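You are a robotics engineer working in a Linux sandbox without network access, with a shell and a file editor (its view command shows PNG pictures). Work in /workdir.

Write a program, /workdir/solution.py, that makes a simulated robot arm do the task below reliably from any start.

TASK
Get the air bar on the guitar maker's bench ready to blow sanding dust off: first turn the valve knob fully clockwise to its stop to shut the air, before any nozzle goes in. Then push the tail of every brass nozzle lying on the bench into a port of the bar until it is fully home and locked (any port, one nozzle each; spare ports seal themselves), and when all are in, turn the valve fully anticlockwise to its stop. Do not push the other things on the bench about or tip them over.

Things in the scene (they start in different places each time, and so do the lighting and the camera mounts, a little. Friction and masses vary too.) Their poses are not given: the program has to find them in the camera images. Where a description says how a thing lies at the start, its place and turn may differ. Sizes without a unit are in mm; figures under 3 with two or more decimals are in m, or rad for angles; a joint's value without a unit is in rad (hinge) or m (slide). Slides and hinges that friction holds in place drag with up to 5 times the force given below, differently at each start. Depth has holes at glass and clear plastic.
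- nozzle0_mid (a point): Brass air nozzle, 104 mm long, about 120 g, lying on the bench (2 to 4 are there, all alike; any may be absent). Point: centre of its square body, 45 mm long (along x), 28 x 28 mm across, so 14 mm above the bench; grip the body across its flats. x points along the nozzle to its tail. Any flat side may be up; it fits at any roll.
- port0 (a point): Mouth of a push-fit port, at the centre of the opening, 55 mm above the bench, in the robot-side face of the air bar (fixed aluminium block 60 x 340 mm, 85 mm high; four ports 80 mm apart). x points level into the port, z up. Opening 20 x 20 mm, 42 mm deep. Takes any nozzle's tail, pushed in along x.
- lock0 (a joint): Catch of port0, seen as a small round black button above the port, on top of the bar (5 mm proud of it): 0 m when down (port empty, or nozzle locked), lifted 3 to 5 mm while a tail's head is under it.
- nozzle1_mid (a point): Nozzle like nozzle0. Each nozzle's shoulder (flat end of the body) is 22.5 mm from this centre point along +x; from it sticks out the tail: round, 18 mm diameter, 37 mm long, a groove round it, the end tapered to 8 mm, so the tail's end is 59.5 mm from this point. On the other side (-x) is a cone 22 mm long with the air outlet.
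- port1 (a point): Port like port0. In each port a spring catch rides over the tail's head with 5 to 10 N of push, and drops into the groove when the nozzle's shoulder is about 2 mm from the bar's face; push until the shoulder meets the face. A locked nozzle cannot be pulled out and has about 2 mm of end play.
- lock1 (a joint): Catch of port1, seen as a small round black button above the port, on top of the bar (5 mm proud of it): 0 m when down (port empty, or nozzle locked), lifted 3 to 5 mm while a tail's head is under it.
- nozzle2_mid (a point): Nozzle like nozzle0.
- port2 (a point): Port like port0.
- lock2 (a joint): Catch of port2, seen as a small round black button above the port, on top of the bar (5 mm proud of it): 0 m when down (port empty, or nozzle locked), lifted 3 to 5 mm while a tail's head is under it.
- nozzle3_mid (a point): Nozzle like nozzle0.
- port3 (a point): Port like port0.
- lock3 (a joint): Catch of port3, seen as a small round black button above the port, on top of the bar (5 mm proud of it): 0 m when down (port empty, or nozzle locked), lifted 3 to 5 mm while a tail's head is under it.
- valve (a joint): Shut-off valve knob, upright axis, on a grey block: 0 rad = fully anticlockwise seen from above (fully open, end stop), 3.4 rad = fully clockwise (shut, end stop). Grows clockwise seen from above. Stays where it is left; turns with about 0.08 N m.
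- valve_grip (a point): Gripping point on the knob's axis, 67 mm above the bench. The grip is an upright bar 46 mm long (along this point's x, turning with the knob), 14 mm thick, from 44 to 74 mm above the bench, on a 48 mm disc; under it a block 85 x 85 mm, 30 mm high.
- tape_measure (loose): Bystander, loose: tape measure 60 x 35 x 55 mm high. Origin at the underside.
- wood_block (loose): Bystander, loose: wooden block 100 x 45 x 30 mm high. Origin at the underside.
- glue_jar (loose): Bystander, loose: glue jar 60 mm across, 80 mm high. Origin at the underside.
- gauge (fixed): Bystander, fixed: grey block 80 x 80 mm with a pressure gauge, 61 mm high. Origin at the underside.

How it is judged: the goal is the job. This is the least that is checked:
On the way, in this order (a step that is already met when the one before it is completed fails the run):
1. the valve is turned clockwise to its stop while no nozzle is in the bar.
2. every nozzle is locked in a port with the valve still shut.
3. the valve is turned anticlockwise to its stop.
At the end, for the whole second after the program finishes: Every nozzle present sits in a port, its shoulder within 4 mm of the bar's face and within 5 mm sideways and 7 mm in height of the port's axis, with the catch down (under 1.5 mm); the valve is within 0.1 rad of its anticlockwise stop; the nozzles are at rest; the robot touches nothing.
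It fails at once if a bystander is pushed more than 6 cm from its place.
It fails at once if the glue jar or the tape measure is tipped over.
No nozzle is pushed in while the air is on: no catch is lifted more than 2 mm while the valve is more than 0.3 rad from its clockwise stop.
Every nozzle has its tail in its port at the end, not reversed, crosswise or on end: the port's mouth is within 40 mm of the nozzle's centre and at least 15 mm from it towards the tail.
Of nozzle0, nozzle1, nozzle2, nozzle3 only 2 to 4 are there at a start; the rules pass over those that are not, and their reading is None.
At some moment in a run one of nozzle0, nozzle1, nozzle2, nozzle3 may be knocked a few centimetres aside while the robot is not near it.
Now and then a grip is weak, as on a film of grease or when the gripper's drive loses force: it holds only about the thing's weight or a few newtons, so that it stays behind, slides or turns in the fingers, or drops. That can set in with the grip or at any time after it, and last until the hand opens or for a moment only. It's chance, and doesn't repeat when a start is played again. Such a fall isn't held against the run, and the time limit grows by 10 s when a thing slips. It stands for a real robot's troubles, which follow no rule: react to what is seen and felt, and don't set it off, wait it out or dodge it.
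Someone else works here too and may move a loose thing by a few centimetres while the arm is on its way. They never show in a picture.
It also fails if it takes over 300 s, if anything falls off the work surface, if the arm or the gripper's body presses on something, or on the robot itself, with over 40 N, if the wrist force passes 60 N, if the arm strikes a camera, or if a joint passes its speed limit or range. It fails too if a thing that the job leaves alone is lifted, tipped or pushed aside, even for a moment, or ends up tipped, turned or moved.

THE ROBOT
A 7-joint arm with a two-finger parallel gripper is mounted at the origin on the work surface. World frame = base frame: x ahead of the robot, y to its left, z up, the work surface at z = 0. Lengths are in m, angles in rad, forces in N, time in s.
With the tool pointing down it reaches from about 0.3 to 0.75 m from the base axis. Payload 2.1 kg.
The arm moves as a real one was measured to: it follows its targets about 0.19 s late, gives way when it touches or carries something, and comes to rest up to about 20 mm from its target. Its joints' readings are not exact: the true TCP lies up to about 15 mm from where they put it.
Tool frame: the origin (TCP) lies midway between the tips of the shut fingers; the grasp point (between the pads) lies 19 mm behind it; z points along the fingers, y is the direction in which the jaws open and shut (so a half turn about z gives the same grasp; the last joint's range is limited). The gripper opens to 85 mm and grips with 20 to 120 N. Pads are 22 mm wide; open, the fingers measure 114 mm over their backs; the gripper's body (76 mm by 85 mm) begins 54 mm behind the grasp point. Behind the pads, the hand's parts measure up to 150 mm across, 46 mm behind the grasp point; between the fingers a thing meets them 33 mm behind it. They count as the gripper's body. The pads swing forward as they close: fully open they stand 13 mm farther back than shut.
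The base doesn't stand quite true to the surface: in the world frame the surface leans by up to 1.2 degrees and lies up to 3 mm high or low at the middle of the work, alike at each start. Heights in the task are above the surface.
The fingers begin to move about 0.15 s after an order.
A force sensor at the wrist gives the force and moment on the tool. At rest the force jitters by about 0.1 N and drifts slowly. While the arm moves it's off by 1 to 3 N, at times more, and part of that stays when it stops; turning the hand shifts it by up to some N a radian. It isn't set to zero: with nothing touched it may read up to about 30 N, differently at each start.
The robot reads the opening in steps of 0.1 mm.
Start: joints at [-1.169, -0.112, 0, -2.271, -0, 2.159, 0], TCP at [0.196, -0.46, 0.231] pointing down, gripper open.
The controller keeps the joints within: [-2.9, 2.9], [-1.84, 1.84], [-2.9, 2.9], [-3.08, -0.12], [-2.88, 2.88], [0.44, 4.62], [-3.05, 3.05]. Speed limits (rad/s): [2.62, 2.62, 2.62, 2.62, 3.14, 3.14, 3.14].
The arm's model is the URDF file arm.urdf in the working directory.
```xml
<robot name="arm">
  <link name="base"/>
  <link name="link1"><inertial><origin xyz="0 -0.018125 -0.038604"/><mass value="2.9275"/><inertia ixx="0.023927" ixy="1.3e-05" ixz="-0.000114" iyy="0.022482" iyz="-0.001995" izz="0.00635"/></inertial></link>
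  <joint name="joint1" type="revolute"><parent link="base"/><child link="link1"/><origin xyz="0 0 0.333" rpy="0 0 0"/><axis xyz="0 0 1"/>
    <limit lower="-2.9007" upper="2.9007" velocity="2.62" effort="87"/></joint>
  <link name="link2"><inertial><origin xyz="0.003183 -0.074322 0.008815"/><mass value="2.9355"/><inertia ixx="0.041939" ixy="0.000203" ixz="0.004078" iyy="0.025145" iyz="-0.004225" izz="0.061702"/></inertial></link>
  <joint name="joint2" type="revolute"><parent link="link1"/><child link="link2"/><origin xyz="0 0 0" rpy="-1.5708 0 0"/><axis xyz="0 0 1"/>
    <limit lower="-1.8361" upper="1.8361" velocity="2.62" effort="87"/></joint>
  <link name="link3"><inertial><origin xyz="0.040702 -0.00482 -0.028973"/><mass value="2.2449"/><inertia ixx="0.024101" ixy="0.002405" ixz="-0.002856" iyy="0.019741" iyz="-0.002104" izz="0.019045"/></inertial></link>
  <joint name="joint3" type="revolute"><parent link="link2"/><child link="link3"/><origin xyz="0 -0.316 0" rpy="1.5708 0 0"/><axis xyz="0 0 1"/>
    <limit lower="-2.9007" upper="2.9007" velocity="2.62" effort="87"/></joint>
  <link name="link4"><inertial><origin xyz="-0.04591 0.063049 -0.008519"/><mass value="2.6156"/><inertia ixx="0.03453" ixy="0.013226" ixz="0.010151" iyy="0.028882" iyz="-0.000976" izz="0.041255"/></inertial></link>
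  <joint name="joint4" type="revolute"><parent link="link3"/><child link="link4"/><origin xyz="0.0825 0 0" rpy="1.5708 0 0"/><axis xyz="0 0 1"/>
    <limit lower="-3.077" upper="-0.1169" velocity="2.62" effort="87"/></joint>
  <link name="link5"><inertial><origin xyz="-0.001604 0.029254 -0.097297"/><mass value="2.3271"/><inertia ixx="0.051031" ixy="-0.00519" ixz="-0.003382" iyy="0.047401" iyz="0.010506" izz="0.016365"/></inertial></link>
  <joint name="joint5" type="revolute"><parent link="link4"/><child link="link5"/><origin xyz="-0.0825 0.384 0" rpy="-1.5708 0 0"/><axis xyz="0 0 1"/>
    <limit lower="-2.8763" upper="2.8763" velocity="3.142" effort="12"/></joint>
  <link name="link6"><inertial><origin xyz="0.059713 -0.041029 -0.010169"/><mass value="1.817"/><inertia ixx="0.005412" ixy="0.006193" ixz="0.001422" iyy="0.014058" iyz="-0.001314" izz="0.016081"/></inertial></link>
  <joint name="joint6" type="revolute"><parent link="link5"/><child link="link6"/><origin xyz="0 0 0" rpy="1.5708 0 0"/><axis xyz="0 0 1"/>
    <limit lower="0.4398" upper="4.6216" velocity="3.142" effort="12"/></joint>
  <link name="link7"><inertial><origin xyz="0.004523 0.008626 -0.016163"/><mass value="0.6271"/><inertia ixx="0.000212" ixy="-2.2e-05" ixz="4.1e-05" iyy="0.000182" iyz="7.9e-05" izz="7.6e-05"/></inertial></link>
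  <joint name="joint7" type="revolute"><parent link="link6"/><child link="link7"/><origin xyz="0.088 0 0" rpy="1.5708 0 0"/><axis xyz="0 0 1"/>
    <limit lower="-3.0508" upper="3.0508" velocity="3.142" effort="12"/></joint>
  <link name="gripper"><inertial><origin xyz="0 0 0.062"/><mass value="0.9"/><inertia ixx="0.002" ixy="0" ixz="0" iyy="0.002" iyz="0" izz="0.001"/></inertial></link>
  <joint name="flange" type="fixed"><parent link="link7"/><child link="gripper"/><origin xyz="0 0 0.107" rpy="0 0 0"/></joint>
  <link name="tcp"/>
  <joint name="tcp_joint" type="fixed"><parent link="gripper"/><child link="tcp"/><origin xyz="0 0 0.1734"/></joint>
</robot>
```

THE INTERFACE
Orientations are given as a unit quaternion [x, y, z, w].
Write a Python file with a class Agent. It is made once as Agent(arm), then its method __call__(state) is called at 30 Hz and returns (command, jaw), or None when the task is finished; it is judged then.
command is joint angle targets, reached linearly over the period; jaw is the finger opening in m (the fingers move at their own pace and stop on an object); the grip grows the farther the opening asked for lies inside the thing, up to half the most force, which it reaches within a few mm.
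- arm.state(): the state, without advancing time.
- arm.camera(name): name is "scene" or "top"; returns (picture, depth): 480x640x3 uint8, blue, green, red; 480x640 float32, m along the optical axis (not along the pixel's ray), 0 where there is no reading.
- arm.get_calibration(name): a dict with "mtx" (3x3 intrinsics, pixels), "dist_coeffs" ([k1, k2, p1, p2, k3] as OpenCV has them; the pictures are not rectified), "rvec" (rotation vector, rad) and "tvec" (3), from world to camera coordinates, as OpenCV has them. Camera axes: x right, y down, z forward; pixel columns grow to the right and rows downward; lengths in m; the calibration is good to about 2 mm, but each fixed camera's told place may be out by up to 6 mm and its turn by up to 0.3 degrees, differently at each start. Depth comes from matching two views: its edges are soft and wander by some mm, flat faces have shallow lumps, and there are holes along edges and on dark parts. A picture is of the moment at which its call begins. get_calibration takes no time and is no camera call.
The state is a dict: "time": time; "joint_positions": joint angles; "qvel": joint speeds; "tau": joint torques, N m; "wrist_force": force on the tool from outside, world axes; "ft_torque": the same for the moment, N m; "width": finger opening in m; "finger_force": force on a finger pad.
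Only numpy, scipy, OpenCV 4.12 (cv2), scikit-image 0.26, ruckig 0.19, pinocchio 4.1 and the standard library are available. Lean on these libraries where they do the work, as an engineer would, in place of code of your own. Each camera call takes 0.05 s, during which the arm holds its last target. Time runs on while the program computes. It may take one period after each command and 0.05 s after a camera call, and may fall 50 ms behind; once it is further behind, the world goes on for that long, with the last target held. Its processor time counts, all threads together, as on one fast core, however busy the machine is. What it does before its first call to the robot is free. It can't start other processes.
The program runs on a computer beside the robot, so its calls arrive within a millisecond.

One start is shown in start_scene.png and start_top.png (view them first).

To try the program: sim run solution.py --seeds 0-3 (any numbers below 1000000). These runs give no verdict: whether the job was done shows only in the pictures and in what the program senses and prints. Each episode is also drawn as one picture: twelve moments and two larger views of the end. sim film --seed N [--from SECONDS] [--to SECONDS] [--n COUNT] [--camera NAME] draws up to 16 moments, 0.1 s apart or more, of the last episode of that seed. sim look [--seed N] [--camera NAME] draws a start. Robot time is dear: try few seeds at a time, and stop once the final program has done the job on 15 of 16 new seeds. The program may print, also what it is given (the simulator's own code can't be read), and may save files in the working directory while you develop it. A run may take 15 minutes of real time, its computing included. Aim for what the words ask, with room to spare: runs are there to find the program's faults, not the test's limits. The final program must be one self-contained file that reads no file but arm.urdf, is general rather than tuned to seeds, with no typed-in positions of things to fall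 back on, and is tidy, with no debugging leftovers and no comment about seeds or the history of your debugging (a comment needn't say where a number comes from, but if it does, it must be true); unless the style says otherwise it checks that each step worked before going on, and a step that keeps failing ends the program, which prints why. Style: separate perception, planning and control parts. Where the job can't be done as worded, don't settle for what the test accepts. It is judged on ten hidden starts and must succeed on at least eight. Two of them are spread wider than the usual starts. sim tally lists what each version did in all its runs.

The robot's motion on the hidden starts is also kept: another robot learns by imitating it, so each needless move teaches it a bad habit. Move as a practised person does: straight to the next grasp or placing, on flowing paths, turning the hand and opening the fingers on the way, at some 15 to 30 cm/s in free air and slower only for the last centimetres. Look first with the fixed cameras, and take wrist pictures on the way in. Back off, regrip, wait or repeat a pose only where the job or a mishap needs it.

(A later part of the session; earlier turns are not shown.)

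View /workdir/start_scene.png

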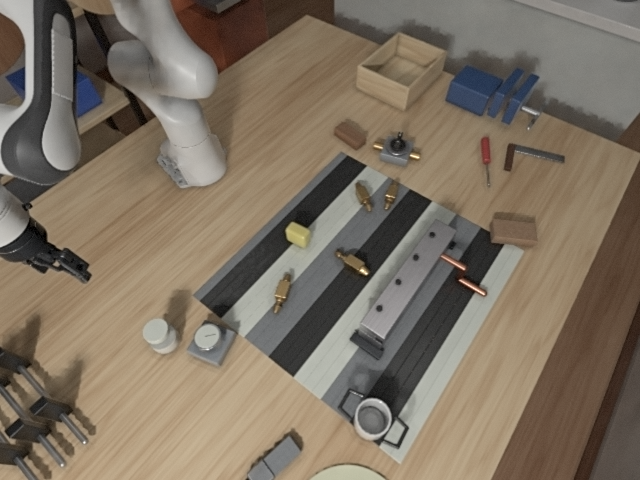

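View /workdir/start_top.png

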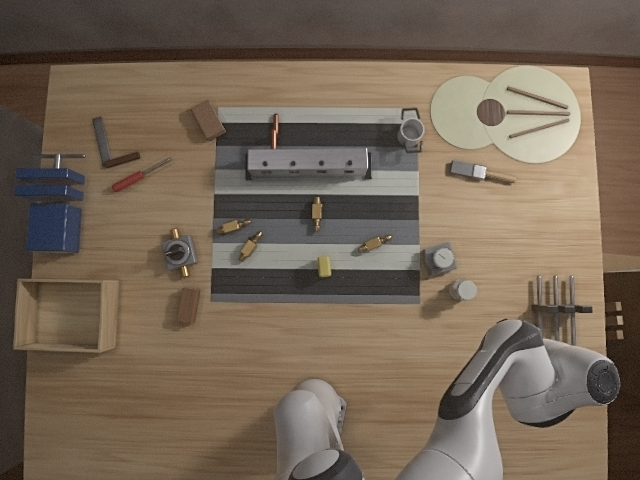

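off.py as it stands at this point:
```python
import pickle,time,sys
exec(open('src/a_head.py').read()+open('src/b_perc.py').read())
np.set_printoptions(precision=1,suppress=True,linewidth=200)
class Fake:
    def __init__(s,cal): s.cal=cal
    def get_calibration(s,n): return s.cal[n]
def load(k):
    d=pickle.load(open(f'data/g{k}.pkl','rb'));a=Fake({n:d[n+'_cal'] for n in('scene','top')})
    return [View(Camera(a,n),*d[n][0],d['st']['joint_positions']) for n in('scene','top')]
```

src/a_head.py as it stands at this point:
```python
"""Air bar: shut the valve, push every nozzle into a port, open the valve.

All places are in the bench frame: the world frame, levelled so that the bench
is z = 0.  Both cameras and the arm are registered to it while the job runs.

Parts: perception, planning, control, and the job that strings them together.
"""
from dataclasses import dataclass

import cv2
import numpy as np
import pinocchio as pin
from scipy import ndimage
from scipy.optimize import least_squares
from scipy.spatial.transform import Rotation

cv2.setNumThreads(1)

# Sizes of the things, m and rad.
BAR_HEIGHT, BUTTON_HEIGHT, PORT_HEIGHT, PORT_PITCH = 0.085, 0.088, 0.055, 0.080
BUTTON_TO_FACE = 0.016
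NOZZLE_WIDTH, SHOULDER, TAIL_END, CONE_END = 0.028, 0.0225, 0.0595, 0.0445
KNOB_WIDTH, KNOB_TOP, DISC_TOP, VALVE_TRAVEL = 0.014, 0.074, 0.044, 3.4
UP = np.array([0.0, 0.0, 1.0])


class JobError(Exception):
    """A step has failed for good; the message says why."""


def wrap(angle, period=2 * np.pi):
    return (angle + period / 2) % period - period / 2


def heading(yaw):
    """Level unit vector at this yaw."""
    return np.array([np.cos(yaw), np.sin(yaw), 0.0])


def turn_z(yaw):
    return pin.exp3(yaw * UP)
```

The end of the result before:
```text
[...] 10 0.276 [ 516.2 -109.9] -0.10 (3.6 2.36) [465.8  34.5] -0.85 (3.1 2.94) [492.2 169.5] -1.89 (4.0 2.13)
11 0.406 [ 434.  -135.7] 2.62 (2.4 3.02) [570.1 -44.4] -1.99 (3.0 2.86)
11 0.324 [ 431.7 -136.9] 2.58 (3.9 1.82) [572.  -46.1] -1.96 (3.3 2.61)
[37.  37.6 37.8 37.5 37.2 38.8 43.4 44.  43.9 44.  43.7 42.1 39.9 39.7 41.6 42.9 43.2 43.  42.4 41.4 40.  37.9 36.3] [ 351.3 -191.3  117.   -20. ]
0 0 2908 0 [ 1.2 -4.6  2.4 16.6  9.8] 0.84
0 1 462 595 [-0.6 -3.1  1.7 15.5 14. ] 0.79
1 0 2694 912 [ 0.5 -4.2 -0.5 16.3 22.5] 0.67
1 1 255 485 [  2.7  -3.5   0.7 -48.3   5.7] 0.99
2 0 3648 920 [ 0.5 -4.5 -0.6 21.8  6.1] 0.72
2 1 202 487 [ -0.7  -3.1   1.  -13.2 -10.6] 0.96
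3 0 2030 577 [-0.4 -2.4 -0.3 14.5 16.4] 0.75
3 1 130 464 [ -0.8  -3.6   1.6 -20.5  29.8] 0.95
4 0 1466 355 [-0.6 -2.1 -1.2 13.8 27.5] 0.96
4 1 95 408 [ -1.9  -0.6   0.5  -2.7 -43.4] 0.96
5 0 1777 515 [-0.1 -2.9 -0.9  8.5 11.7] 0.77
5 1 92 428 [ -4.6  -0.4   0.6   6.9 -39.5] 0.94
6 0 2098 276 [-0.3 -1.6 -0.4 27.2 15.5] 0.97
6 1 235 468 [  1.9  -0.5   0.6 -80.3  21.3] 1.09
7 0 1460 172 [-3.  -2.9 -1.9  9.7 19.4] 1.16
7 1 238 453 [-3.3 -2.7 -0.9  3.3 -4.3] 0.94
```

```bash
cd /workdir; cat > src/c_perc2.py <<'E'
# The wrist is a body of revolution about the tool axis: radius against the
# distance behind the TCP.  A sloping flat cap ends it.
WRIST_STATIONS = np.arange(0.12, 0.341, 0.01)
WRIST_RADII = np.array([37.0, 37.6, 37.8, 37.5, 37.2, 38.8, 43.4, 44.0, 43.9, 44.0, 43.7, 42.1,
                        39.9, 39.7, 41.6, 42.9, 43.2, 43.0, 42.4, 41.4, 40.0, 37.9, 36.3]) / 1000
CAP_STATION, CAP_SLOPE, WRIST_MIDDLE = 0.3513, -0.19, 0.25


def measure_wrist(view, tool):
    """How the wrist in the depth differs from where the tool pose puts it.

    Returns (shift of the wrist's middle and turn about x and y, covariance),
    or None if too little of it is seen.
    """
    middle = tool.act(-WRIST_MIDDLE * UP)
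    axes = tool.rotation @ turn_z(-view.joints[6])
    points = view.points(view.camera.window(middle, 0.13))[::2, ::2].reshape(-1, 3) - middle
    points = points[np.linalg.norm(points, axis=1) < 0.15]
    error = np.zeros(5)
    for gate in (0.02, 0.012, 0.006, 0.004, 0.003, 0.003):
        local = (points - error[:3]) @ pin.exp3(np.r_[error[3:], 0.0]) @ axes
        radius, bearing = np.hypot(local[:, 0], local[:, 1]), np.arctan2(local[:, 1], local[:, 0])
        station = WRIST_MIDDLE - local[:, 2]
        forearm = (station > 0.235) & (abs(bearing) > 1.75)
        handle = (abs(station - 0.195) < 0.03) & (abs(wrap(bearing - view.joints[6] - np.pi / 4)) < 1.1)
        cap = radius < 0.024
        side = ~cap & ~forearm & ~handle & (station > 0.12) & (station < 0.335)
        misfit = np.where(cap, station - CAP_STATION - CAP_SLOPE * local[:, 0],
                          radius - np.interp(station, WRIST_STATIONS, WRIST_RADII))
        flare = np.interp(station, WRIST_STATIONS, np.gradient(WRIST_RADII, WRIST_STATIONS))
        normal = np.where(cap[:, None], [-CAP_SLOPE, 0.0, -1.0],
                          np.c_[np.cos(bearing), np.sin(bearing), flare]) @ axes.T
        used = (cap | side) & (abs(misfit) < gate)
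        if (used & side).sum() < 100:
            return None
        slope = np.c_[normal[used], np.cross(points[used] - error[:3], normal[used])[:, :2]]
        information = slope.T @ slope / 0.006 ** 2 + np.diag(1 / np.square([0.02] * 3 + [0.03] * 2))
        error += np.linalg.solve(information, slope.T @ misfit[used] / 0.006 ** 2)
    return error, np.linalg.inv(information) + np.diag(np.square([0.001] * 3 + [0.008] * 2))


class Clutter:
    """Points on the upper faces of whatever stands on the bench."""

    def __init__(self):
        self.points = np.empty((0, 3), np.float32)

    def update(self, view, window=np.s_[:, :]):
        """Drop the points that this view sees through, and add those it shows."""
        camera, box = view.camera, np.ones((3, 3), np.uint8)
        pixels = np.clip(np.rint(camera.project(self.points)).astype(int), 0, [639, 479])
        nearest = cv2.erode(view.depth, box)[pixels[:, 1], pixels[:, 0]]
        kept = self.points[nearest < (self.points - camera.origin) @ camera.pose.rotation[:, 2] + 0.01]
        points = view.points(window)
        height = np.nan_to_num(points[..., 2])
        robot = cv2.dilate((height > 0.1).astype(np.uint8), box, iterations=4) > 0
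        crest = cv2.dilate(cv2.blur(height, (3, 3)), box, iterations=2) - height < 0.007
        solid = cv2.morphologyEx((height > 0.015).astype(np.uint8), cv2.MORPH_OPEN, box) > 0
        points = np.r_[points[solid & crest & ~robot & within_reach(points)], kept]
        cells = np.floor(points / 0.004).astype(np.int64) @ [1 << 20, 1 << 10, 1]
        self.points = points[np.unique(cells, return_index=True)[1]]

    def forget(self, nozzle):
        self.points = self.points[~belongs_to(self.points, nozzle)]

    def around(self, centre, radius):
        return self.points[np.linalg.norm(self.points[:, :2] - centre[:2], axis=1) < radius]


def belongs_to(points, nozzle):
    along, across = in_frame(points, *nozzle.centre[:2], nozzle.yaw)
    half_width = np.where(abs(along) < 0.03, 0.024, 0.018)
    return (abs(along - 0.0075) < 0.06) & (abs(across) < half_width) & (points[:, 2] < nozzle.centre[2] + 0.024)


E
cat > src/d_plan.py <<'E'
# --------------------------------------------------------------------------
# Planning
# --------------------------------------------------------------------------
# A pose is the vector (x, y, z of the TCP, yaw, roll about the tool's x, swivel of the elbow).
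X, Y, Z, YAW, ROLL, SWIVEL = range(6)
TRAVEL_HEIGHT = 0.115      # fingertips above everything on the bench
WRIST_LIMIT = 2.95         # usable range of the last joint


def tool_rotation(yaw, roll=0.0):
    return turn_z(yaw) @ pin.exp3(np.array([np.pi + roll, 0.0, 0.0]))


def bearing_of(point):
    return np.arctan2(point[1], point[0])


def hand_clearance(points, tcp, rotation, opening):
    """Least distance from the hand, with this opening, to the points; negative inside it."""
    local = (points - tcp) @ rotation
    behind = -local[:, 2] - 0.013 * (opening / 0.085) ** 2.4
    stations = [0.0, 0.02, 0.035, 0.046, 0.06, 0.072, 0.09]
    half_width = opening / 2 + np.interp(behind, stations, [0.012, 0.0145, 0.021, 0.032, 0.033, 0.035, 0.042])
    half_depth = np.interp(behind, stations, [0.011, 0.012, 0.014, 0.020, 0.020, 0.038, 0.038])
    outside = np.c_[abs(local[:, 0]) - half_depth, 0.9 * (abs(local[:, 1]) - half_width), -behind]
    distance = np.linalg.norm(np.maximum(outside, 0), axis=1) + np.minimum(outside.max(1), 0)
    return distance.min(initial=1.0)


@dataclass
class Grasp:
    pose: np.ndarray
    opening: float
    clearance: float


def plan_grasp(nozzle, clutter):
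    """Grip across the flats; narrower, higher or leaning only if a neighbour is in the way."""
    points = clutter.around(nozzle.centre, 0.11)
    points = points[~belongs_to(points, nozzle)]
    bearing = bearing_of(nozzle.centre)
    yaw = bearing + np.clip(wrap(nozzle.yaw - bearing), -WRIST_LIMIT - 0.05, WRIST_LIMIT + 0.05)
    best, best_score = None, -np.inf
    for cost, opening, along, below, roll in GRASP_STYLES:
        if 0.012 - cost <= best_score:
            break
        rotation = tool_rotation(yaw, roll)
        tcp = nozzle.centre + rotation @ [along, 0.0, below]
        clearance = hand_clearance(points, tcp, rotation, opening)
        if min(clearance, 0.012) - cost > best_score:
            best_score = min(clearance, 0.012) - cost
            best = Grasp(np.r_[tcp, yaw, roll, 0.0], opening, clearance)
    return best


# (cost, opening, TCP along the nozzle, TCP below its axis, roll), cheapest first
GRASP_STYLES = sorted(
    (narrow + 0.2 * abs(along + 0.002) + 0.4 * (0.007 - below) + 0.02 * abs(roll), opening, along, below, roll)
    for opening, narrow in ((0.056, 0.0), (0.048, 0.001), (0.042, 0.003))
    for along in (-0.002, -0.010) for below in (0.007, 0.002) for roll in (0.0, -0.15, 0.15, -0.3, 0.3))


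def port_clearance(bar, port, clutter):
    """Room for the hand and a nozzle on the way into a port."""
    points = clutter.around(bar.mouths[port], 0.18)
    along, across = in_frame(points, *bar.mouths[port, :2], bar.yaw)
    points, along, across = (values[along < -0.012] for values in (points, along, across))
    hand = min(hand_clearance(points, bar.mouths[port] - back * heading(bar.yaw) - 0.007 * UP,
                              tool_rotation(bar.yaw), 0.04) for back in (0.025, 0.055, 0.085))
    nozzle = np.max([abs(across) - 0.014, -along - 0.125, 0.04 - points[:, 2]], axis=0).min(initial=1.0)
    return min(hand, nozzle)


def plan_next(nozzles, ports, bar, clutter, hand):
    """The next nozzle and its port: first any that a seated one would hem in, then the nearest."""
    def nozzle_cost(nozzle):
        gap = -in_frame(nozzle.centre, *bar.mouths[0, :2], bar.yaw)[0]
        squeeze = max(0.0, 0.008 - plan_grasp(nozzle, clutter).clearance)
        return np.linalg.norm(nozzle.centre - hand) - 10 * max(0.0, 0.14 - gap) + 50 * squeeze

    def port_cost(port):
        squeeze = max(0.0, 0.012 - port_clearance(bar, port, clutter))
        overhang = sum(np.linalg.norm((other.centre - bar.mouths[port] + 0.04 * heading(bar.yaw))[:2]) < 0.09
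                       for other in nozzles if other is not nozzle)
        return np.linalg.norm(bar.mouths[port] - nozzle.centre) + 50 * squeeze + 0.3 * overhang

    nozzle = min(nozzles, key=nozzle_cost)
    return nozzle, min(ports, key=port_cost)


def plan_valve_grip(valve, turn, hand_yaw):
    """Pose on the knob from which the last joint can make this turn (anticlockwise positive).

    Swinging the elbow out shifts the last joint's range where that is needed.
    """
    bearing = bearing_of(valve.centre)
    options = []
    for half_turns in range(-2, 3):
        yaw = bearing + wrap(valve.knob_yaw - bearing, np.pi) + half_turns * np.pi
        ends = bearing - np.array([yaw, yaw + turn])
        shift = max(0.0, -WRIST_LIMIT - ends.min()) - max(0.0, ends.max() - WRIST_LIMIT)
        options.append((20 * abs(shift) + abs(yaw - hand_yaw), yaw, shift))
    _, yaw, shift = min(options)
    return np.r_[valve.centre[:2], DISC_TOP + 0.009, yaw, 0.0], shift


class Path:
    """The reference pose against time: a sum of smooth strokes that may overlap."""
    RAMP = 0.45

    def __init__(self, pose):
        self.base, self.time, self.strokes = np.array(pose, float), 0.0, []

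    def add(self, change, duration, delay=0.0):
        """Start a stroke after a delay; returns the time at which it ends."""
        self.strokes.append((np.array(change, float), self.time + delay, duration))
        return self.time + delay + duration

    def at(self, time):
        pose = self.base.copy()
        for change, start, duration in self.strokes:
            ramp = min(self.RAMP, duration / 2)
            cruise = duration - ramp
            pose += change * (self.ramped(time - start, ramp) - self.ramped(time - start - cruise, ramp)) / cruise
        return pose

    @staticmethod
    def ramped(time, ramp):
        """Distance covered while the speed rises smoothly from 0 to 1 and stays there."""
        share = min(max(time / ramp, 0.0), 1.0)
        return ramp * share ** 3 * (1 - share / 2) + max(time - ramp, 0.0)

    @classmethod
    def duration(cls, change, speed=0.28):
        cruise = max(np.linalg.norm(change[:3]) / speed, abs(change[YAW]) / 1.9, abs(change[SWIVEL]) / 0.7)
        return cruise + cls.RAMP if cruise > cls.RAMP else max(2 * np.sqrt(cruise * cls.RAMP), 0.2)

    @property
    def goal(self):
        return self.base + sum(change for change, _, _ in self.strokes)

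    @property
    def end(self):
        return max((start + duration for _, start, duration in self.strokes), default=self.time)

    def advance(self, step):
        self.time += step
        self.base += sum(change for change, start, duration in self.strokes if start + duration <= self.time)
        self.strokes = [stroke for stroke in self.strokes if stroke[1] + stroke[2] > self.time]


E
cat > src/e_ctrl.py <<'E'
# --------------------------------------------------------------------------
# Control
# --------------------------------------------------------------------------
PERIOD = 1 / 30


class Kinematics:
    """The arm's model in the bench frame, with a running estimate of its errors.

    The errors are the seven joints' offsets and a shift of the base.
    """

    def __init__(self):
        self.model = pin.buildModelFromUrdf("arm.urdf")
        self.data, self.tcp = self.model.createData(), self.model.getFrameId("tcp")
        self.base = pin.SE3.Identity()
        self.estimate, self.applied = np.zeros(10), np.zeros(10)
        self.covariance = np.diag(np.square([0.008] * 7 + [0.004] * 3))

    def tool(self, joints, errors=None):
        """Tool pose and Jacobian at these joint readings."""
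        errors = self.applied if errors is None else errors
        jacobian = pin.computeFrameJacobian(self.model, self.data, joints + errors[:7], self.tcp,
                                            pin.LOCAL_WORLD_ALIGNED)
        pose = self.base * pin.updateFramePlacement(self.model, self.data, self.tcp)
        pose.translation = pose.translation + errors[7:]
        return pose, np.r_[self.base.rotation @ jacobian[:3], self.base.rotation @ jacobian[3:]]

    def solve(self, pose, joints):
        """Joint readings for a pose, starting from nearby ones."""
        rotation = tool_rotation(pose[YAW], pose[ROLL])
        for _ in range(30):
            tool, jacobian = self.tool(joints)
            error = np.r_[pose[:3] - tool.translation, pin.log3(rotation @ tool.rotation.T), pose[SWIVEL] - joints[2]]
            jacobian = np.r_[jacobian, np.eye(7)[2:3]]
            step = np.linalg.solve(jacobian.T @ jacobian + 1e-5 * np.eye(7), jacobian.T @ error)
            joints = joints + step / max(1.0, abs(step).max() / 0.4)
            if abs(step).max() < 1e-3:
                break
        return joints

    def swivel_for(self, pose, shift, joints):
        """Elbow swivel that shifts the last joint by this much at a place."""
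        swivels = np.sign(shift) * np.linspace(0.0, 1.0, 6)
        last = []
        for swivel in swivels:
            joints = self.solve(np.r_[pose[:3], bearing_of(pose), 0.0, swivel], joints)
            last.append(joints[6])
        return np.interp(abs(shift), abs(np.array(last) - last[0]), swivels)

    def sensitivity(self, joints, point):
        """How a point of the hand and the hand's tilt (5 values) depend on the errors."""
        tool, jacobian = self.tool(joints, self.estimate)
        lever = pin.skew(tool.rotation @ point)
        return np.block([[jacobian[:3] - lever @ jacobian[3:], np.eye(3)], [jacobian[3:5], np.zeros((2, 3))]])

    def correct(self, sensitivity, surprise, noise):
        """Kalman update; the errors may also wander a little from place to place."""
        prior = self.covariance + np.diag(np.square([0.0007] * 7 + [0.0004] * 3))
        gain = prior @ sensitivity.T @ np.linalg.inv(sensitivity @ prior @ sensitivity.T + noise)
        self.estimate = self.estimate + gain @ surprise
        self.covariance = prior - gain @ sensitivity @ prior

    def blend(self, step):
        """Bring a new estimate in smoothly."""
        self.applied += (self.estimate - self.applied) * min(1.0, step / 0.15)


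class Servo:
    """Makes the lagging, sticking joints follow a path."""
    LAG = np.array([0.17, 0.22, 0.17, 0.23, 0.15, 0.15, 0.19])
    INERTIA = np.array([0.018, 0.025, 0.018, 0.02, 0.008, 0.01, 0.008])
    FRICTION = np.array([0.007, 0.010, 0.005, 0.011, 0.008, 0.020, 0.016])
    GAIN, DAMPING, INTEGRAL = 1.0, 0.06, 3.0

    def __init__(self, kinematics, state):
        self.kinematics, self.state = kinematics, state
        self.reference = np.array(state["joint_positions"])
        tool = self.tool
        self.path = Path(np.r_[tool.translation, bearing_of(tool.rotation[:, 0]), 0.0, 0.0])
        self.drift = np.zeros(6)         # velocity on top of the path, for contact moves
        self.summed = np.zeros(7)
        self.integrating = True
        self.jaw = state["width"]
        self.recent, self.zero = deque(maxlen=5), np.zeros(6)

    def sense(self, state):
        step = min(state["time"] - self.state["time"], 0.2)
        self.state = state
        self.path.advance(step)
        self.path.base += self.drift * step
        self.kinematics.blend(step)
        self.recent.append(np.r_[state["wrist_force"], state["ft_torque"]])

    def command(self):
        joints, speeds, now = self.state["joint_positions"], self.state["qvel"], self.path.time
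        ahead = 0.06
        self.reference = self.kinematics.solve(self.path.at(now), self.reference)
        soon, later = (self.kinematics.solve(self.path.at(now + lead) + self.drift * lead, self.reference)
                       for lead in (ahead, 2 * ahead))
        speed = (soon - self.reference) / ahead
        acceleration = (later - 2 * soon + self.reference) / ahead ** 2
        error = self.reference - joints
        if self.integrating:
            self.summed = np.clip(self.summed + self.INTEGRAL * PERIOD * np.clip(error, -0.01, 0.01), -0.04, 0.04)
        target = (self.reference + (self.LAG + PERIOD / 2) * speed + self.INERTIA * acceleration
                  + self.FRICTION * np.tanh((speed + 3 * error) / 0.03)
                  + self.GAIN * np.clip(error, -0.1, 0.1) + self.DAMPING * (speed - speeds) + self.summed)
        model = self.kinematics.model
        return np.clip(target, model.lowerPositionLimit + 0.01, model.upperPositionLimit - 0.01), self.jaw

    @property
    def tool(self):
        return self.kinematics.tool(np.array(self.state["joint_positions"]))[0]

    @property
    def pose(self):
        """Where the hand is, as a pose vector."""
        pose, tool = self.path.at(self.path.time), self.tool
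        pose[:3] = tool.translation
        pose[YAW] += wrap(bearing_of(tool.rotation[:, 0]) - pose[YAW])
        return pose

    @property
    def width(self):
        return self.state["width"]

    @property
    def wrench(self):
        return self.recent[-1] - self.zero

    def tare(self):
        self.zero = np.mean(self.recent, axis=0)

    def halt(self):
        """Give up the path and stay where the hand is, which also takes off any pressure."""
        self.path.base, self.path.strokes = self.pose, []
        self.drift, self.integrating = np.zeros(6), True

    # The moves below are generators: each step of them is one control period.

    def wait(self, duration):
        yield from self.until(self.path.time + duration)

    def until(self, time):
        while self.path.time < time:
            yield

    def stroke(self, goal, speed=0.28, delay=0.0):
        """Add a stroke that brings the path's end to a goal; returns when it will end."""
        change = goal - self.path.goal
        return self.path.add(change, Path.duration(change, speed), delay)

    def shift(self, offset, speed=0.28):
        return self.stroke(self.path.goal + np.r_[offset, np.zeros(3)], speed)

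    def head_for(self, pose):
        """Start on an arch to travel height above a pose; returns the time of arrival."""
        rise, delay = TRAVEL_HEIGHT - self.path.goal[Z], 0.0
        if rise > 0.005:
            delay = max(0.0, self.shift(rise * UP, 0.22) - self.path.time - 0.5)
        return self.stroke(np.r_[pose[:2], TRAVEL_HEIGHT, pose[3:]], delay=delay)

    def descend(self, pose, slow_part=0.012):
        """Go down to a pose, slowly at the end; returns how far short a contact stopped it."""
        end = self.stroke(pose + np.r_[slow_part * UP, np.zeros(3)], 0.2)
        end = self.stroke(pose, 0.05, delay=max(0.0, end - self.path.time - 0.35))
        self.tare()
        while self.path.time < end:
            if self.wrench[Z] > 7.0:
                self.halt()
                return max(self.pose[Z] - pose[Z], 1e-4)
            yield
        return 0.0

    def grip(self, size):
        """Close on a thing of this size; returns whether it is firmly held."""
        self.jaw = max(size - 0.014, 0.0)
        end, firm = self.path.time + 1.0, 0
        while self.path.time < end and firm < 3:
            yield
            firm = firm + 1 if self.holds(size) and self.state["finger_force"] > 20.0 else 0
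        return firm >= 3

    def holds(self, size):
        return abs(self.width - size) < 0.004

    def release(self, opening):
        self.jaw = opening
        end = self.path.time + 0.8
        while self.path.time < end and self.width < opening - 0.006:
            yield


E
cat > src/f_job.py <<'E'
# --------------------------------------------------------------------------
# The job
# --------------------------------------------------------------------------

class Mishap(Exception):
    """A try has failed in a way that another try may put right."""


class Job:
    def __init__(self, cameras, kinematics):
        self.cameras, self.kinematics = cameras, kinematics
        self.clutter = Clutter()

    def survey(self):
        views = [camera.shoot() for camera in self.cameras]
        self.bar = register_cameras(views)
        self.kinematics.base = pin.SE3.Interpolate(
            *(camera.pose * camera.told_pose.inverse() for camera in self.cameras), 0.5)
        self.valve = find_valve(views[1]) or find_valve(views[0])
        if self.valve is None:
            raise JobError("no camera shows the valve")
        self.lying = find_nozzles(views[1])
        for view in views:
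            self.clutter.update(view)
        self.seated = []

    def run(self, servo):
        self.servo = servo
        yield from self.turn_valve(-1, 3.4)
        while self.lying:
            free = [port for port in range(4) if port not in self.seated]
            nozzle, port = plan_next(self.lying, free, self.bar, self.clutter, servo.pose[:3])
            self.lying.remove(nozzle)
            held = yield from self.pick(nozzle)
            yield from self.insert(held, port)
        yield from self.turn_valve(1, 3.4)
        yield from servo.until(servo.shift((TRAVEL_HEIGHT - servo.path.goal[Z]) * UP, 0.22))
        self.cameras[0].shoot(); self.cameras[1].shoot()

    def look(self):
        """A scene picture, which also corrects the arm's model."""
        view, kinematics = self.cameras[0].shoot(), self.kinematics
        seen = measure_wrist(view, kinematics.tool(view.joints, kinematics.estimate)[0])
        if seen is not None:
            kinematics.correct(kinematics.sensitivity(view.joints, -WRIST_MIDDLE * UP), *seen)
            print("wrist", seen[0] * 1e3, np.sqrt(np.diag(seen[1])) * 1e3)
        return view

    def turn_valve(self, sense, travel):
        servo, valve = self.servo, self.valve
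        pose, shift = plan_valve_grip(valve, sense * (travel + 0.1), servo.path.goal[YAW])
        pose = np.r_[pose, self.kinematics.swivel_for(pose, shift, servo.reference) if shift else 0.0]
        arrival = servo.head_for(pose)
        yield from servo.until(arrival - 0.9)
        servo.jaw = 0.046
        self.look()
        yield from servo.until(arrival - 0.4)
        self.look()
        short = yield from servo.descend(pose)
        ok = yield from servo.grip(KNOB_WIDTH)
        print("valve grip", pose, shift, short, ok, servo.width)
        servo.tare()
        start = servo.pose[YAW]
        servo.integrating = False
        speed = 0.0
        while -sense * servo.wrench[5] < 0.75 and sense * servo.state["joint_positions"][6] > -3.02:
            speed = min(speed + 4 * PERIOD, 1.0)
            servo.drift = np.r_[4 * (servo.pose - servo.path.base)[:2], 0.0, sense * speed, 0.0, 0.0]
            yield
        servo.halt()
        print("valve turned", servo.pose[YAW] - start, "from rel", (valve.knob_yaw - valve.block_yaw) % np.pi,
              "to", (servo.pose[YAW] - valve.block_yaw) % np.pi, servo.wrench, servo.width)
        valve.knob_yaw = servo.pose[YAW]
        yield from servo.release(0.04)

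    def pick(self, nozzle):
        servo = self.servo
        grasp = plan_grasp(nozzle, self.clutter)
        arrival = servo.head_for(grasp.pose)
        yield from servo.until(arrival - 0.9)
        servo.jaw = grasp.opening
        yield from servo.until(arrival - 0.45)
        view = self.look()
        seen = fit_nozzle(view, nozzle.centre, (nozzle.yaw,))
        print("pick", nozzle, seen, grasp)
        short = yield from servo.descend(grasp.pose)
        ok = yield from servo.grip(NOZZLE_WIDTH)
        held = servo.tool.actInv(nozzle.centre)
        print("gripped", short, ok, servo.width, held * 1e3)
        held[Y] = 0.0
        self.clutter.forget(nozzle)
        return held

    def insert(self, held, port):
        servo, bar = self.servo, self.bar
        inward, mouth = heading(bar.yaw), bar.mouths[port]
        tail = held + [TAIL_END, 0.0, 0.0]
        pose = np.r_[mouth - 0.016 * inward - tool_rotation(bar.yaw) @ tail, bar.yaw, 0.0, 0.0]
        arrival = servo.head_for(pose)
        yield from servo.until(arrival - 0.45)
        self.look()
        yield from servo.until(servo.stroke(pose, 0.2))
        self.look()
        servo.tare()
        speed, stalled, depths = 0.0, 0, deque(maxlen=12)
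        while True:
            depth = (servo.tool.act(tail) - mouth) @ inward
            depths.append(depth)
            force = servo.wrench[:3]
            push = -force @ inward
            side = force + push * inward
            side = side * max(0.0, 1 - 2.0 / (np.linalg.norm(side) + 1e-9))
            speed = min(speed + 0.3 * PERIOD, 0.05 * np.clip(1 - push / 26, -0.2, 1))
            servo.drift = np.r_[speed * inward + 0.002 * side, np.zeros(3)]
            servo.integrating = depth < 0
            if (push > 18 and depth > 0.031) or depth > 0.046 or (push > 15 and np.ptp(depths) < 0.001):
                break
            yield
        print("pushed", port, depth, force, turn_z(-bar.yaw) @ (servo.tool.act(held + [0.04, 0, 0]) - mouth) * 1e3)
        servo.halt()
        self.look()
        self.seated.append(port)
        yield from servo.release(0.044)


class Agent:
    def __init__(self, arm):
        self.arm, self.kinematics = arm, Kinematics()
        self.job = Job([Camera(arm, "scene"), Camera(arm, "top")], self.kinematics)
        self.servo = self.steps = None

    def __call__(self, state):
        try:
            if self.servo is None:
                self.job.survey()
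                state = self.arm.state()
                self.servo = Servo(self.kinematics, state)
                self.steps = self.job.run(self.servo)
            self.servo.sense(state)
            next(self.steps)
        except StopIteration:
            return None
        except JobError as error:
            print(f"Giving up: {error}.")
            return None
        return self.servo.command()
E
sed -i 's/^from dataclasses import dataclass/from collections import deque\nfrom dataclasses import dataclass/; /spatial.transform/d' src/a_head.py
cat > devtail.py <<'E'

import pickle, os, builtins
np.set_printoptions(precision=3,suppress=True,linewidth=200)
_L={'ticks':[],'views':[],'msgs':[]};_T=[0]
def print(*a):
    s='%.2f '%_T[0]+' '.join('%.4g'%x if isinstance(x,float) else str(x) for x in a).replace('np.float64','').replace('array','');builtins.print(s);_L['msgs'].append(s)
_shoot=Camera.shoot
def shoot(self):
    v=_shoot(self);_L['views'].append((_T[0],self.name,v.colour,v.depth,v.joints));return v
Camera.shoot=shoot
_A=Agent
class Agent(_A):
    def __call__(s,st):
        _T[0]=st['time']
        try: r=super().__call__(st)
        except Exception:
            import traceback;builtins.print(traceback.format_exc());r=None
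        if r is None:
            _L['cal']={n:s.arm.get_calibration(n) for n in('scene','top')};_L['est']=s.kinematics.estimate
            k=len([f for f in os.listdir('data') if f[0]=='r']);pickle.dump(_L,open(f'data/r{k}.pkl','wb'));builtins.print('log',k,s.kinematics.estimate*1e3)
        else:
            v=s.servo;_L['ticks'].append(dict(st=st,cmd=r[0],jaw=r[1],ref=v.reference,pref=v.path.at(v.path.time),pose=v.pose,w=v.wrench,ap=s.kinematics.applied.copy()))
        return r
E
cat > mk.sh <<'E'
cat src/*.py > solution.py; cat solution.py devtail.py > dev.py
E
sh mk.sh; cat > off.py <<'E'
import pickle,time,sys
exec(open('solution.py').read())
np.set_printoptions(precision=1,suppress=True,linewidth=200)
class Fake:
    def __init__(s,cal): s.cal=cal
    def get_calibration(s,n): return s.cal[n]
def load(k):
    d=pickle.load(open(f'data/g{k}.pkl','rb'));a=Fake({n:d[n+'_cal'] for n in('scene','top')})
    return [View(Camera(a,n),*d[n][0],d['st']['joint_positions']) for n in('scene','top')]
def loadrun(k):
    L=pickle.load(open(f'data/r{k}.pkl','rb'));a=Fake(L['cal']);C={n:Camera(a,n) for n in('scene','top')}
    V=[View(C[v[1]],*v[2:]) for v in L['views']]
    for v,x in zip(V,L['views']): v.t=x[0]
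    bar=register_cameras(V[:2]);K=Kinematics();K.base=pin.SE3.Interpolate(*(c.pose*c.told_pose.inverse() for c in C.values()),.5)
    return L,V,bar,K
E
cat > t5.py <<'E'
from off import *
np.set_printoptions(precision=3)
ims=[]
for k in range(12):
    vs=load(k);bar=register_cameras(vs);c=Clutter();t=time.time();[c.update(v) for v in vs];t1=time.time();ns=find_nozzles(vs[1])
    print(k,len(c.points),round(t1-t,3),np.array([port_clearance(bar,p,c) for p in range(4)]))
    for n in ns:
        t=time.time();g=plan_grasp(n,c)
        if g.opening<.056 or g.clearance<.012 or g.pose[4]: print('   ',g,round(time.time()-t,3))
    im=np.zeros((480,640,3),'u1');P=c.points;u=np.clip((320-P[:,1]*640).astype(int),0,639);v=np.clip((540-P[:,0]*640).astype(int),0,479)
    im[v,u]=cv2.applyColorMap(np.clip(P[:,2]*2550,0,255).astype('u1'),cv2.COLORMAP_TURBO)[:,0];ims.append(cv2.dilate(im,np.ones((2,2))))
cv2.imwrite('v.png',np.vstack([np.hstack(ims[i:i+3]) for i in (0,3)]))
E
OMP_NUM_THREADS=1 python3 t5.py
```

View /workdir/v.png

```text
0 6758 0.052 [0.125 1.    0.066 0.011]
1 7156 0.053 [0.01  0.008 0.027 0.008]
    Grasp(pose=array([ 0.507,  0.075,  0.007,  0.083, -0.3  ,  0.   ]), opening=0.048, clearance=np.float64(0.013646774105615234)) 0.009
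2 7503 0.049 [0.033 0.014 0.014 0.07 ]
3 7707 0.052 [0.009 0.013 0.014 0.073]
4 7656 0.055 [0.032 0.01  0.009 0.051]
5 7160 0.052 [0.035 0.005 0.017 0.009]
6 7762 0.043 [0.022 0.01  0.038 0.01 ]
    Grasp(pose=array([ 0.462,  0.019,  0.007, -0.784, -0.15 ,  0.   ]), opening=0.048, clearance=np.float64(0.010588363001534545)) 0.008
7 7181 0.05 [0.015 0.011 0.051 0.021]
8 7036 0.057 [1.    1.    1.    0.028]
    Grasp(pose=array([ 0.455, -0.035,  0.007,  1.227,  0.15 ,  0.   ]), opening=0.048, clearance=np.float64(0.011819154526263764)) 0.003
9 7256 0.048 [1.    1.    1.    0.021]
10 7364 0.043 [0.033 0.011 0.05  1.   ]
    Grasp(pose=array([ 0.464,  0.036,  0.007, -0.85 ,  0.   ,  0.   ]), opening=0.048, clearance=np.float64(0.011610559263212887)) 0.001
11 7103 0.047 [0.007 0.02  0.005 0.01 ]
    Grasp(pose=array([ 0.575, -0.045,  0.007, -1.963,  0.3  ,  0.   ]), opening=0.056, clearance=np.float64(0.012057778469639634)) 0.011
    Grasp(pose=array([ 0.433, -0.138,  0.007,  2.584,  0.   ,  0.   ]), opening=0.056, clearance=np.float64(0.011678277692013446)) 0.001
```

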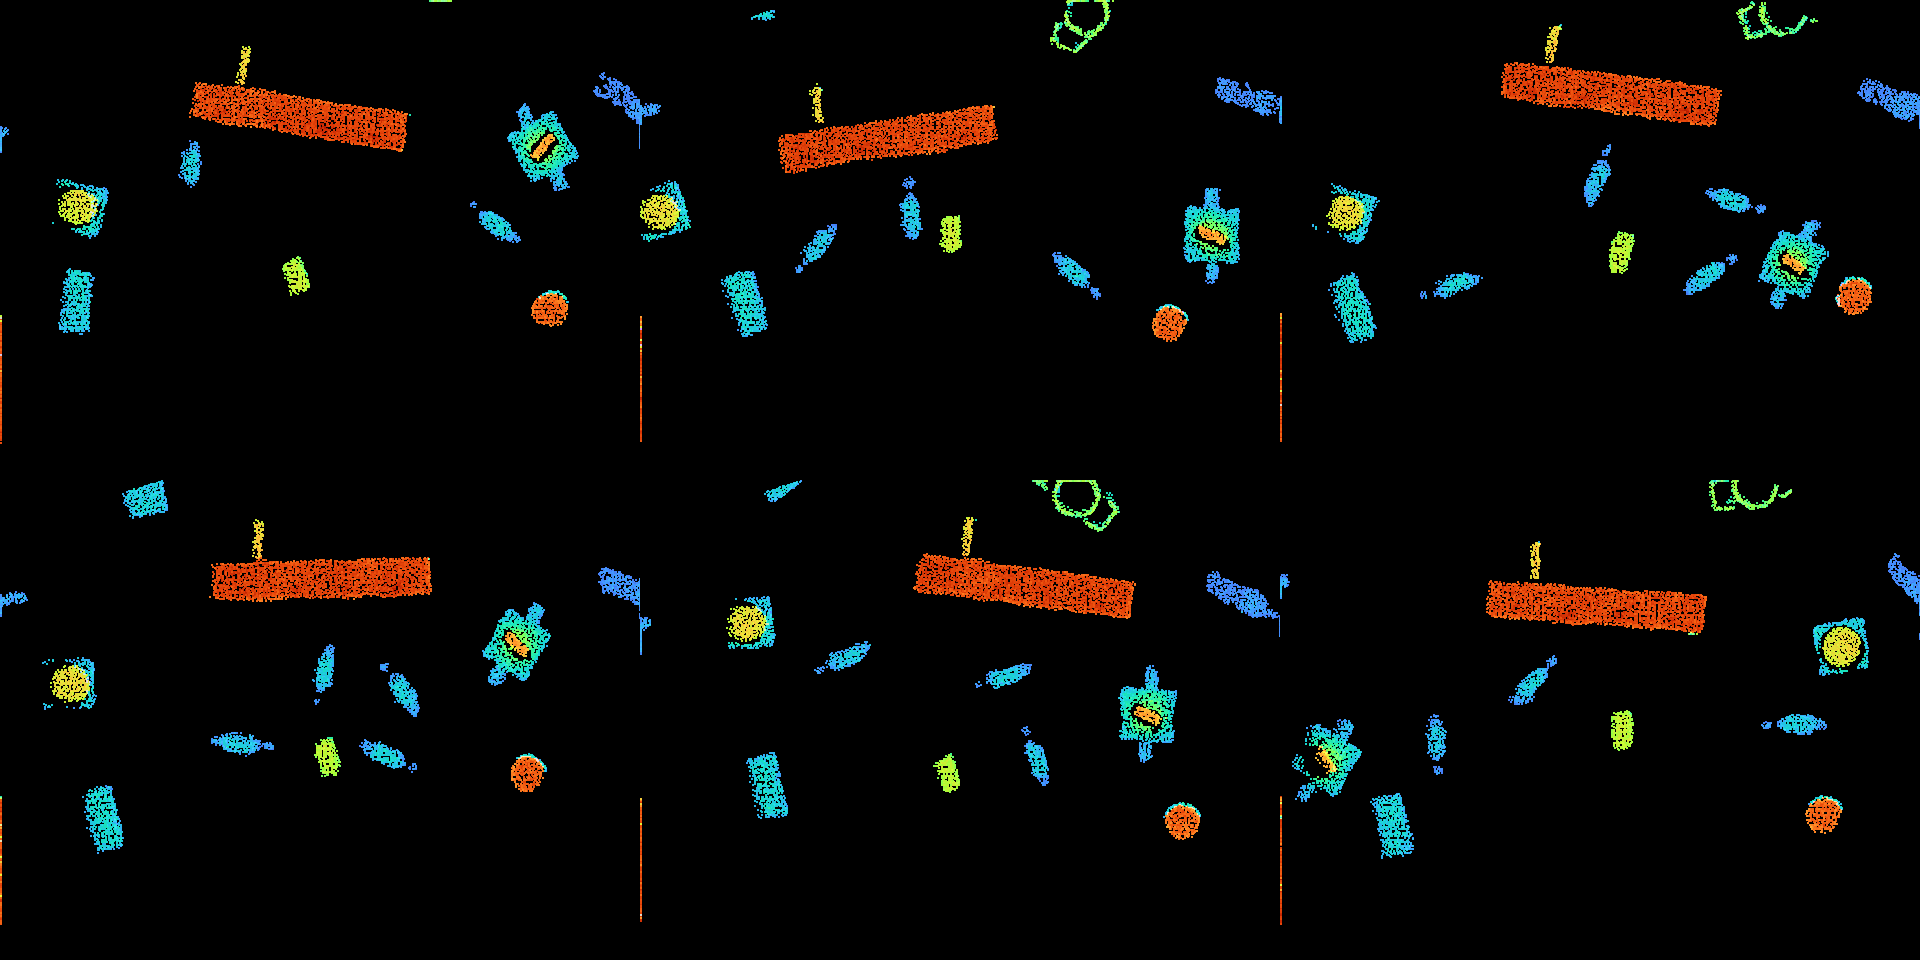

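```bash
cd /workdir; sed -i 's/values\[along < -0.012\]/values[(along < -0.012) \& (points[:, 2] > 0.038)]/' src/d_plan.py; sh mk.sh; sim run dev.py --seeds 0
```

```text
seed 0: ran (7.12 s, 0.06 s of it while the program computed)
  peaks (forces smoothed over 0.04 s; joint_speed as a share of its limit): {'wrist_N': 14.66, 'joint_speed': 0.69}
  printed:
    1.62 wrist [ 2.537  3.934  7.129 30.845  7.624] [ 1.052  1.082  1.06  11.102 10.315]
    2.11 wrist [-0.552  0.156 -0.729 29.545  7.986] [ 1.049  1.092  1.061 11.149  9.767]
    3.16 valve grip [ 0.612 -0.34   0.053  2.417  0.     0.   ] 0 0.0001 True 0.01311
    5.49 valve turned -2.201 from rel 1.937 to 2.894 [-5.314  8.611  3.817  0.979  0.181  1.326] 0.01311
    Traceback (most recent call last):
      File "/workdir/dev.py", line 946, in __call__
        try: r=super().__call__(st)
               ~~~~~~~~~~~~~~~~^^^^
      File "/workdir/dev.py", line 925, in __call__
        next(self.steps)
        ~~~~^^^^^^^^^^^^
      File "/workdir/dev.py", line 818, in run
        self.lying.remove(nozzle)
        ~~~~~~~~~~~~~~~~~^^^^^^^^
      File "<string>", line 14, in __eq__
    ValueError: The truth value of an array with more than one element is ambiguous. Use a.any() or a.all()
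    
    log 0 [  0.937  -1.344   6.519  -2.645   9.749 -13.877   0.042   0.562  -0.006   7.885]
seed 0 drawn, picture: /workdir/pics/film_14_0.png
1 run
```

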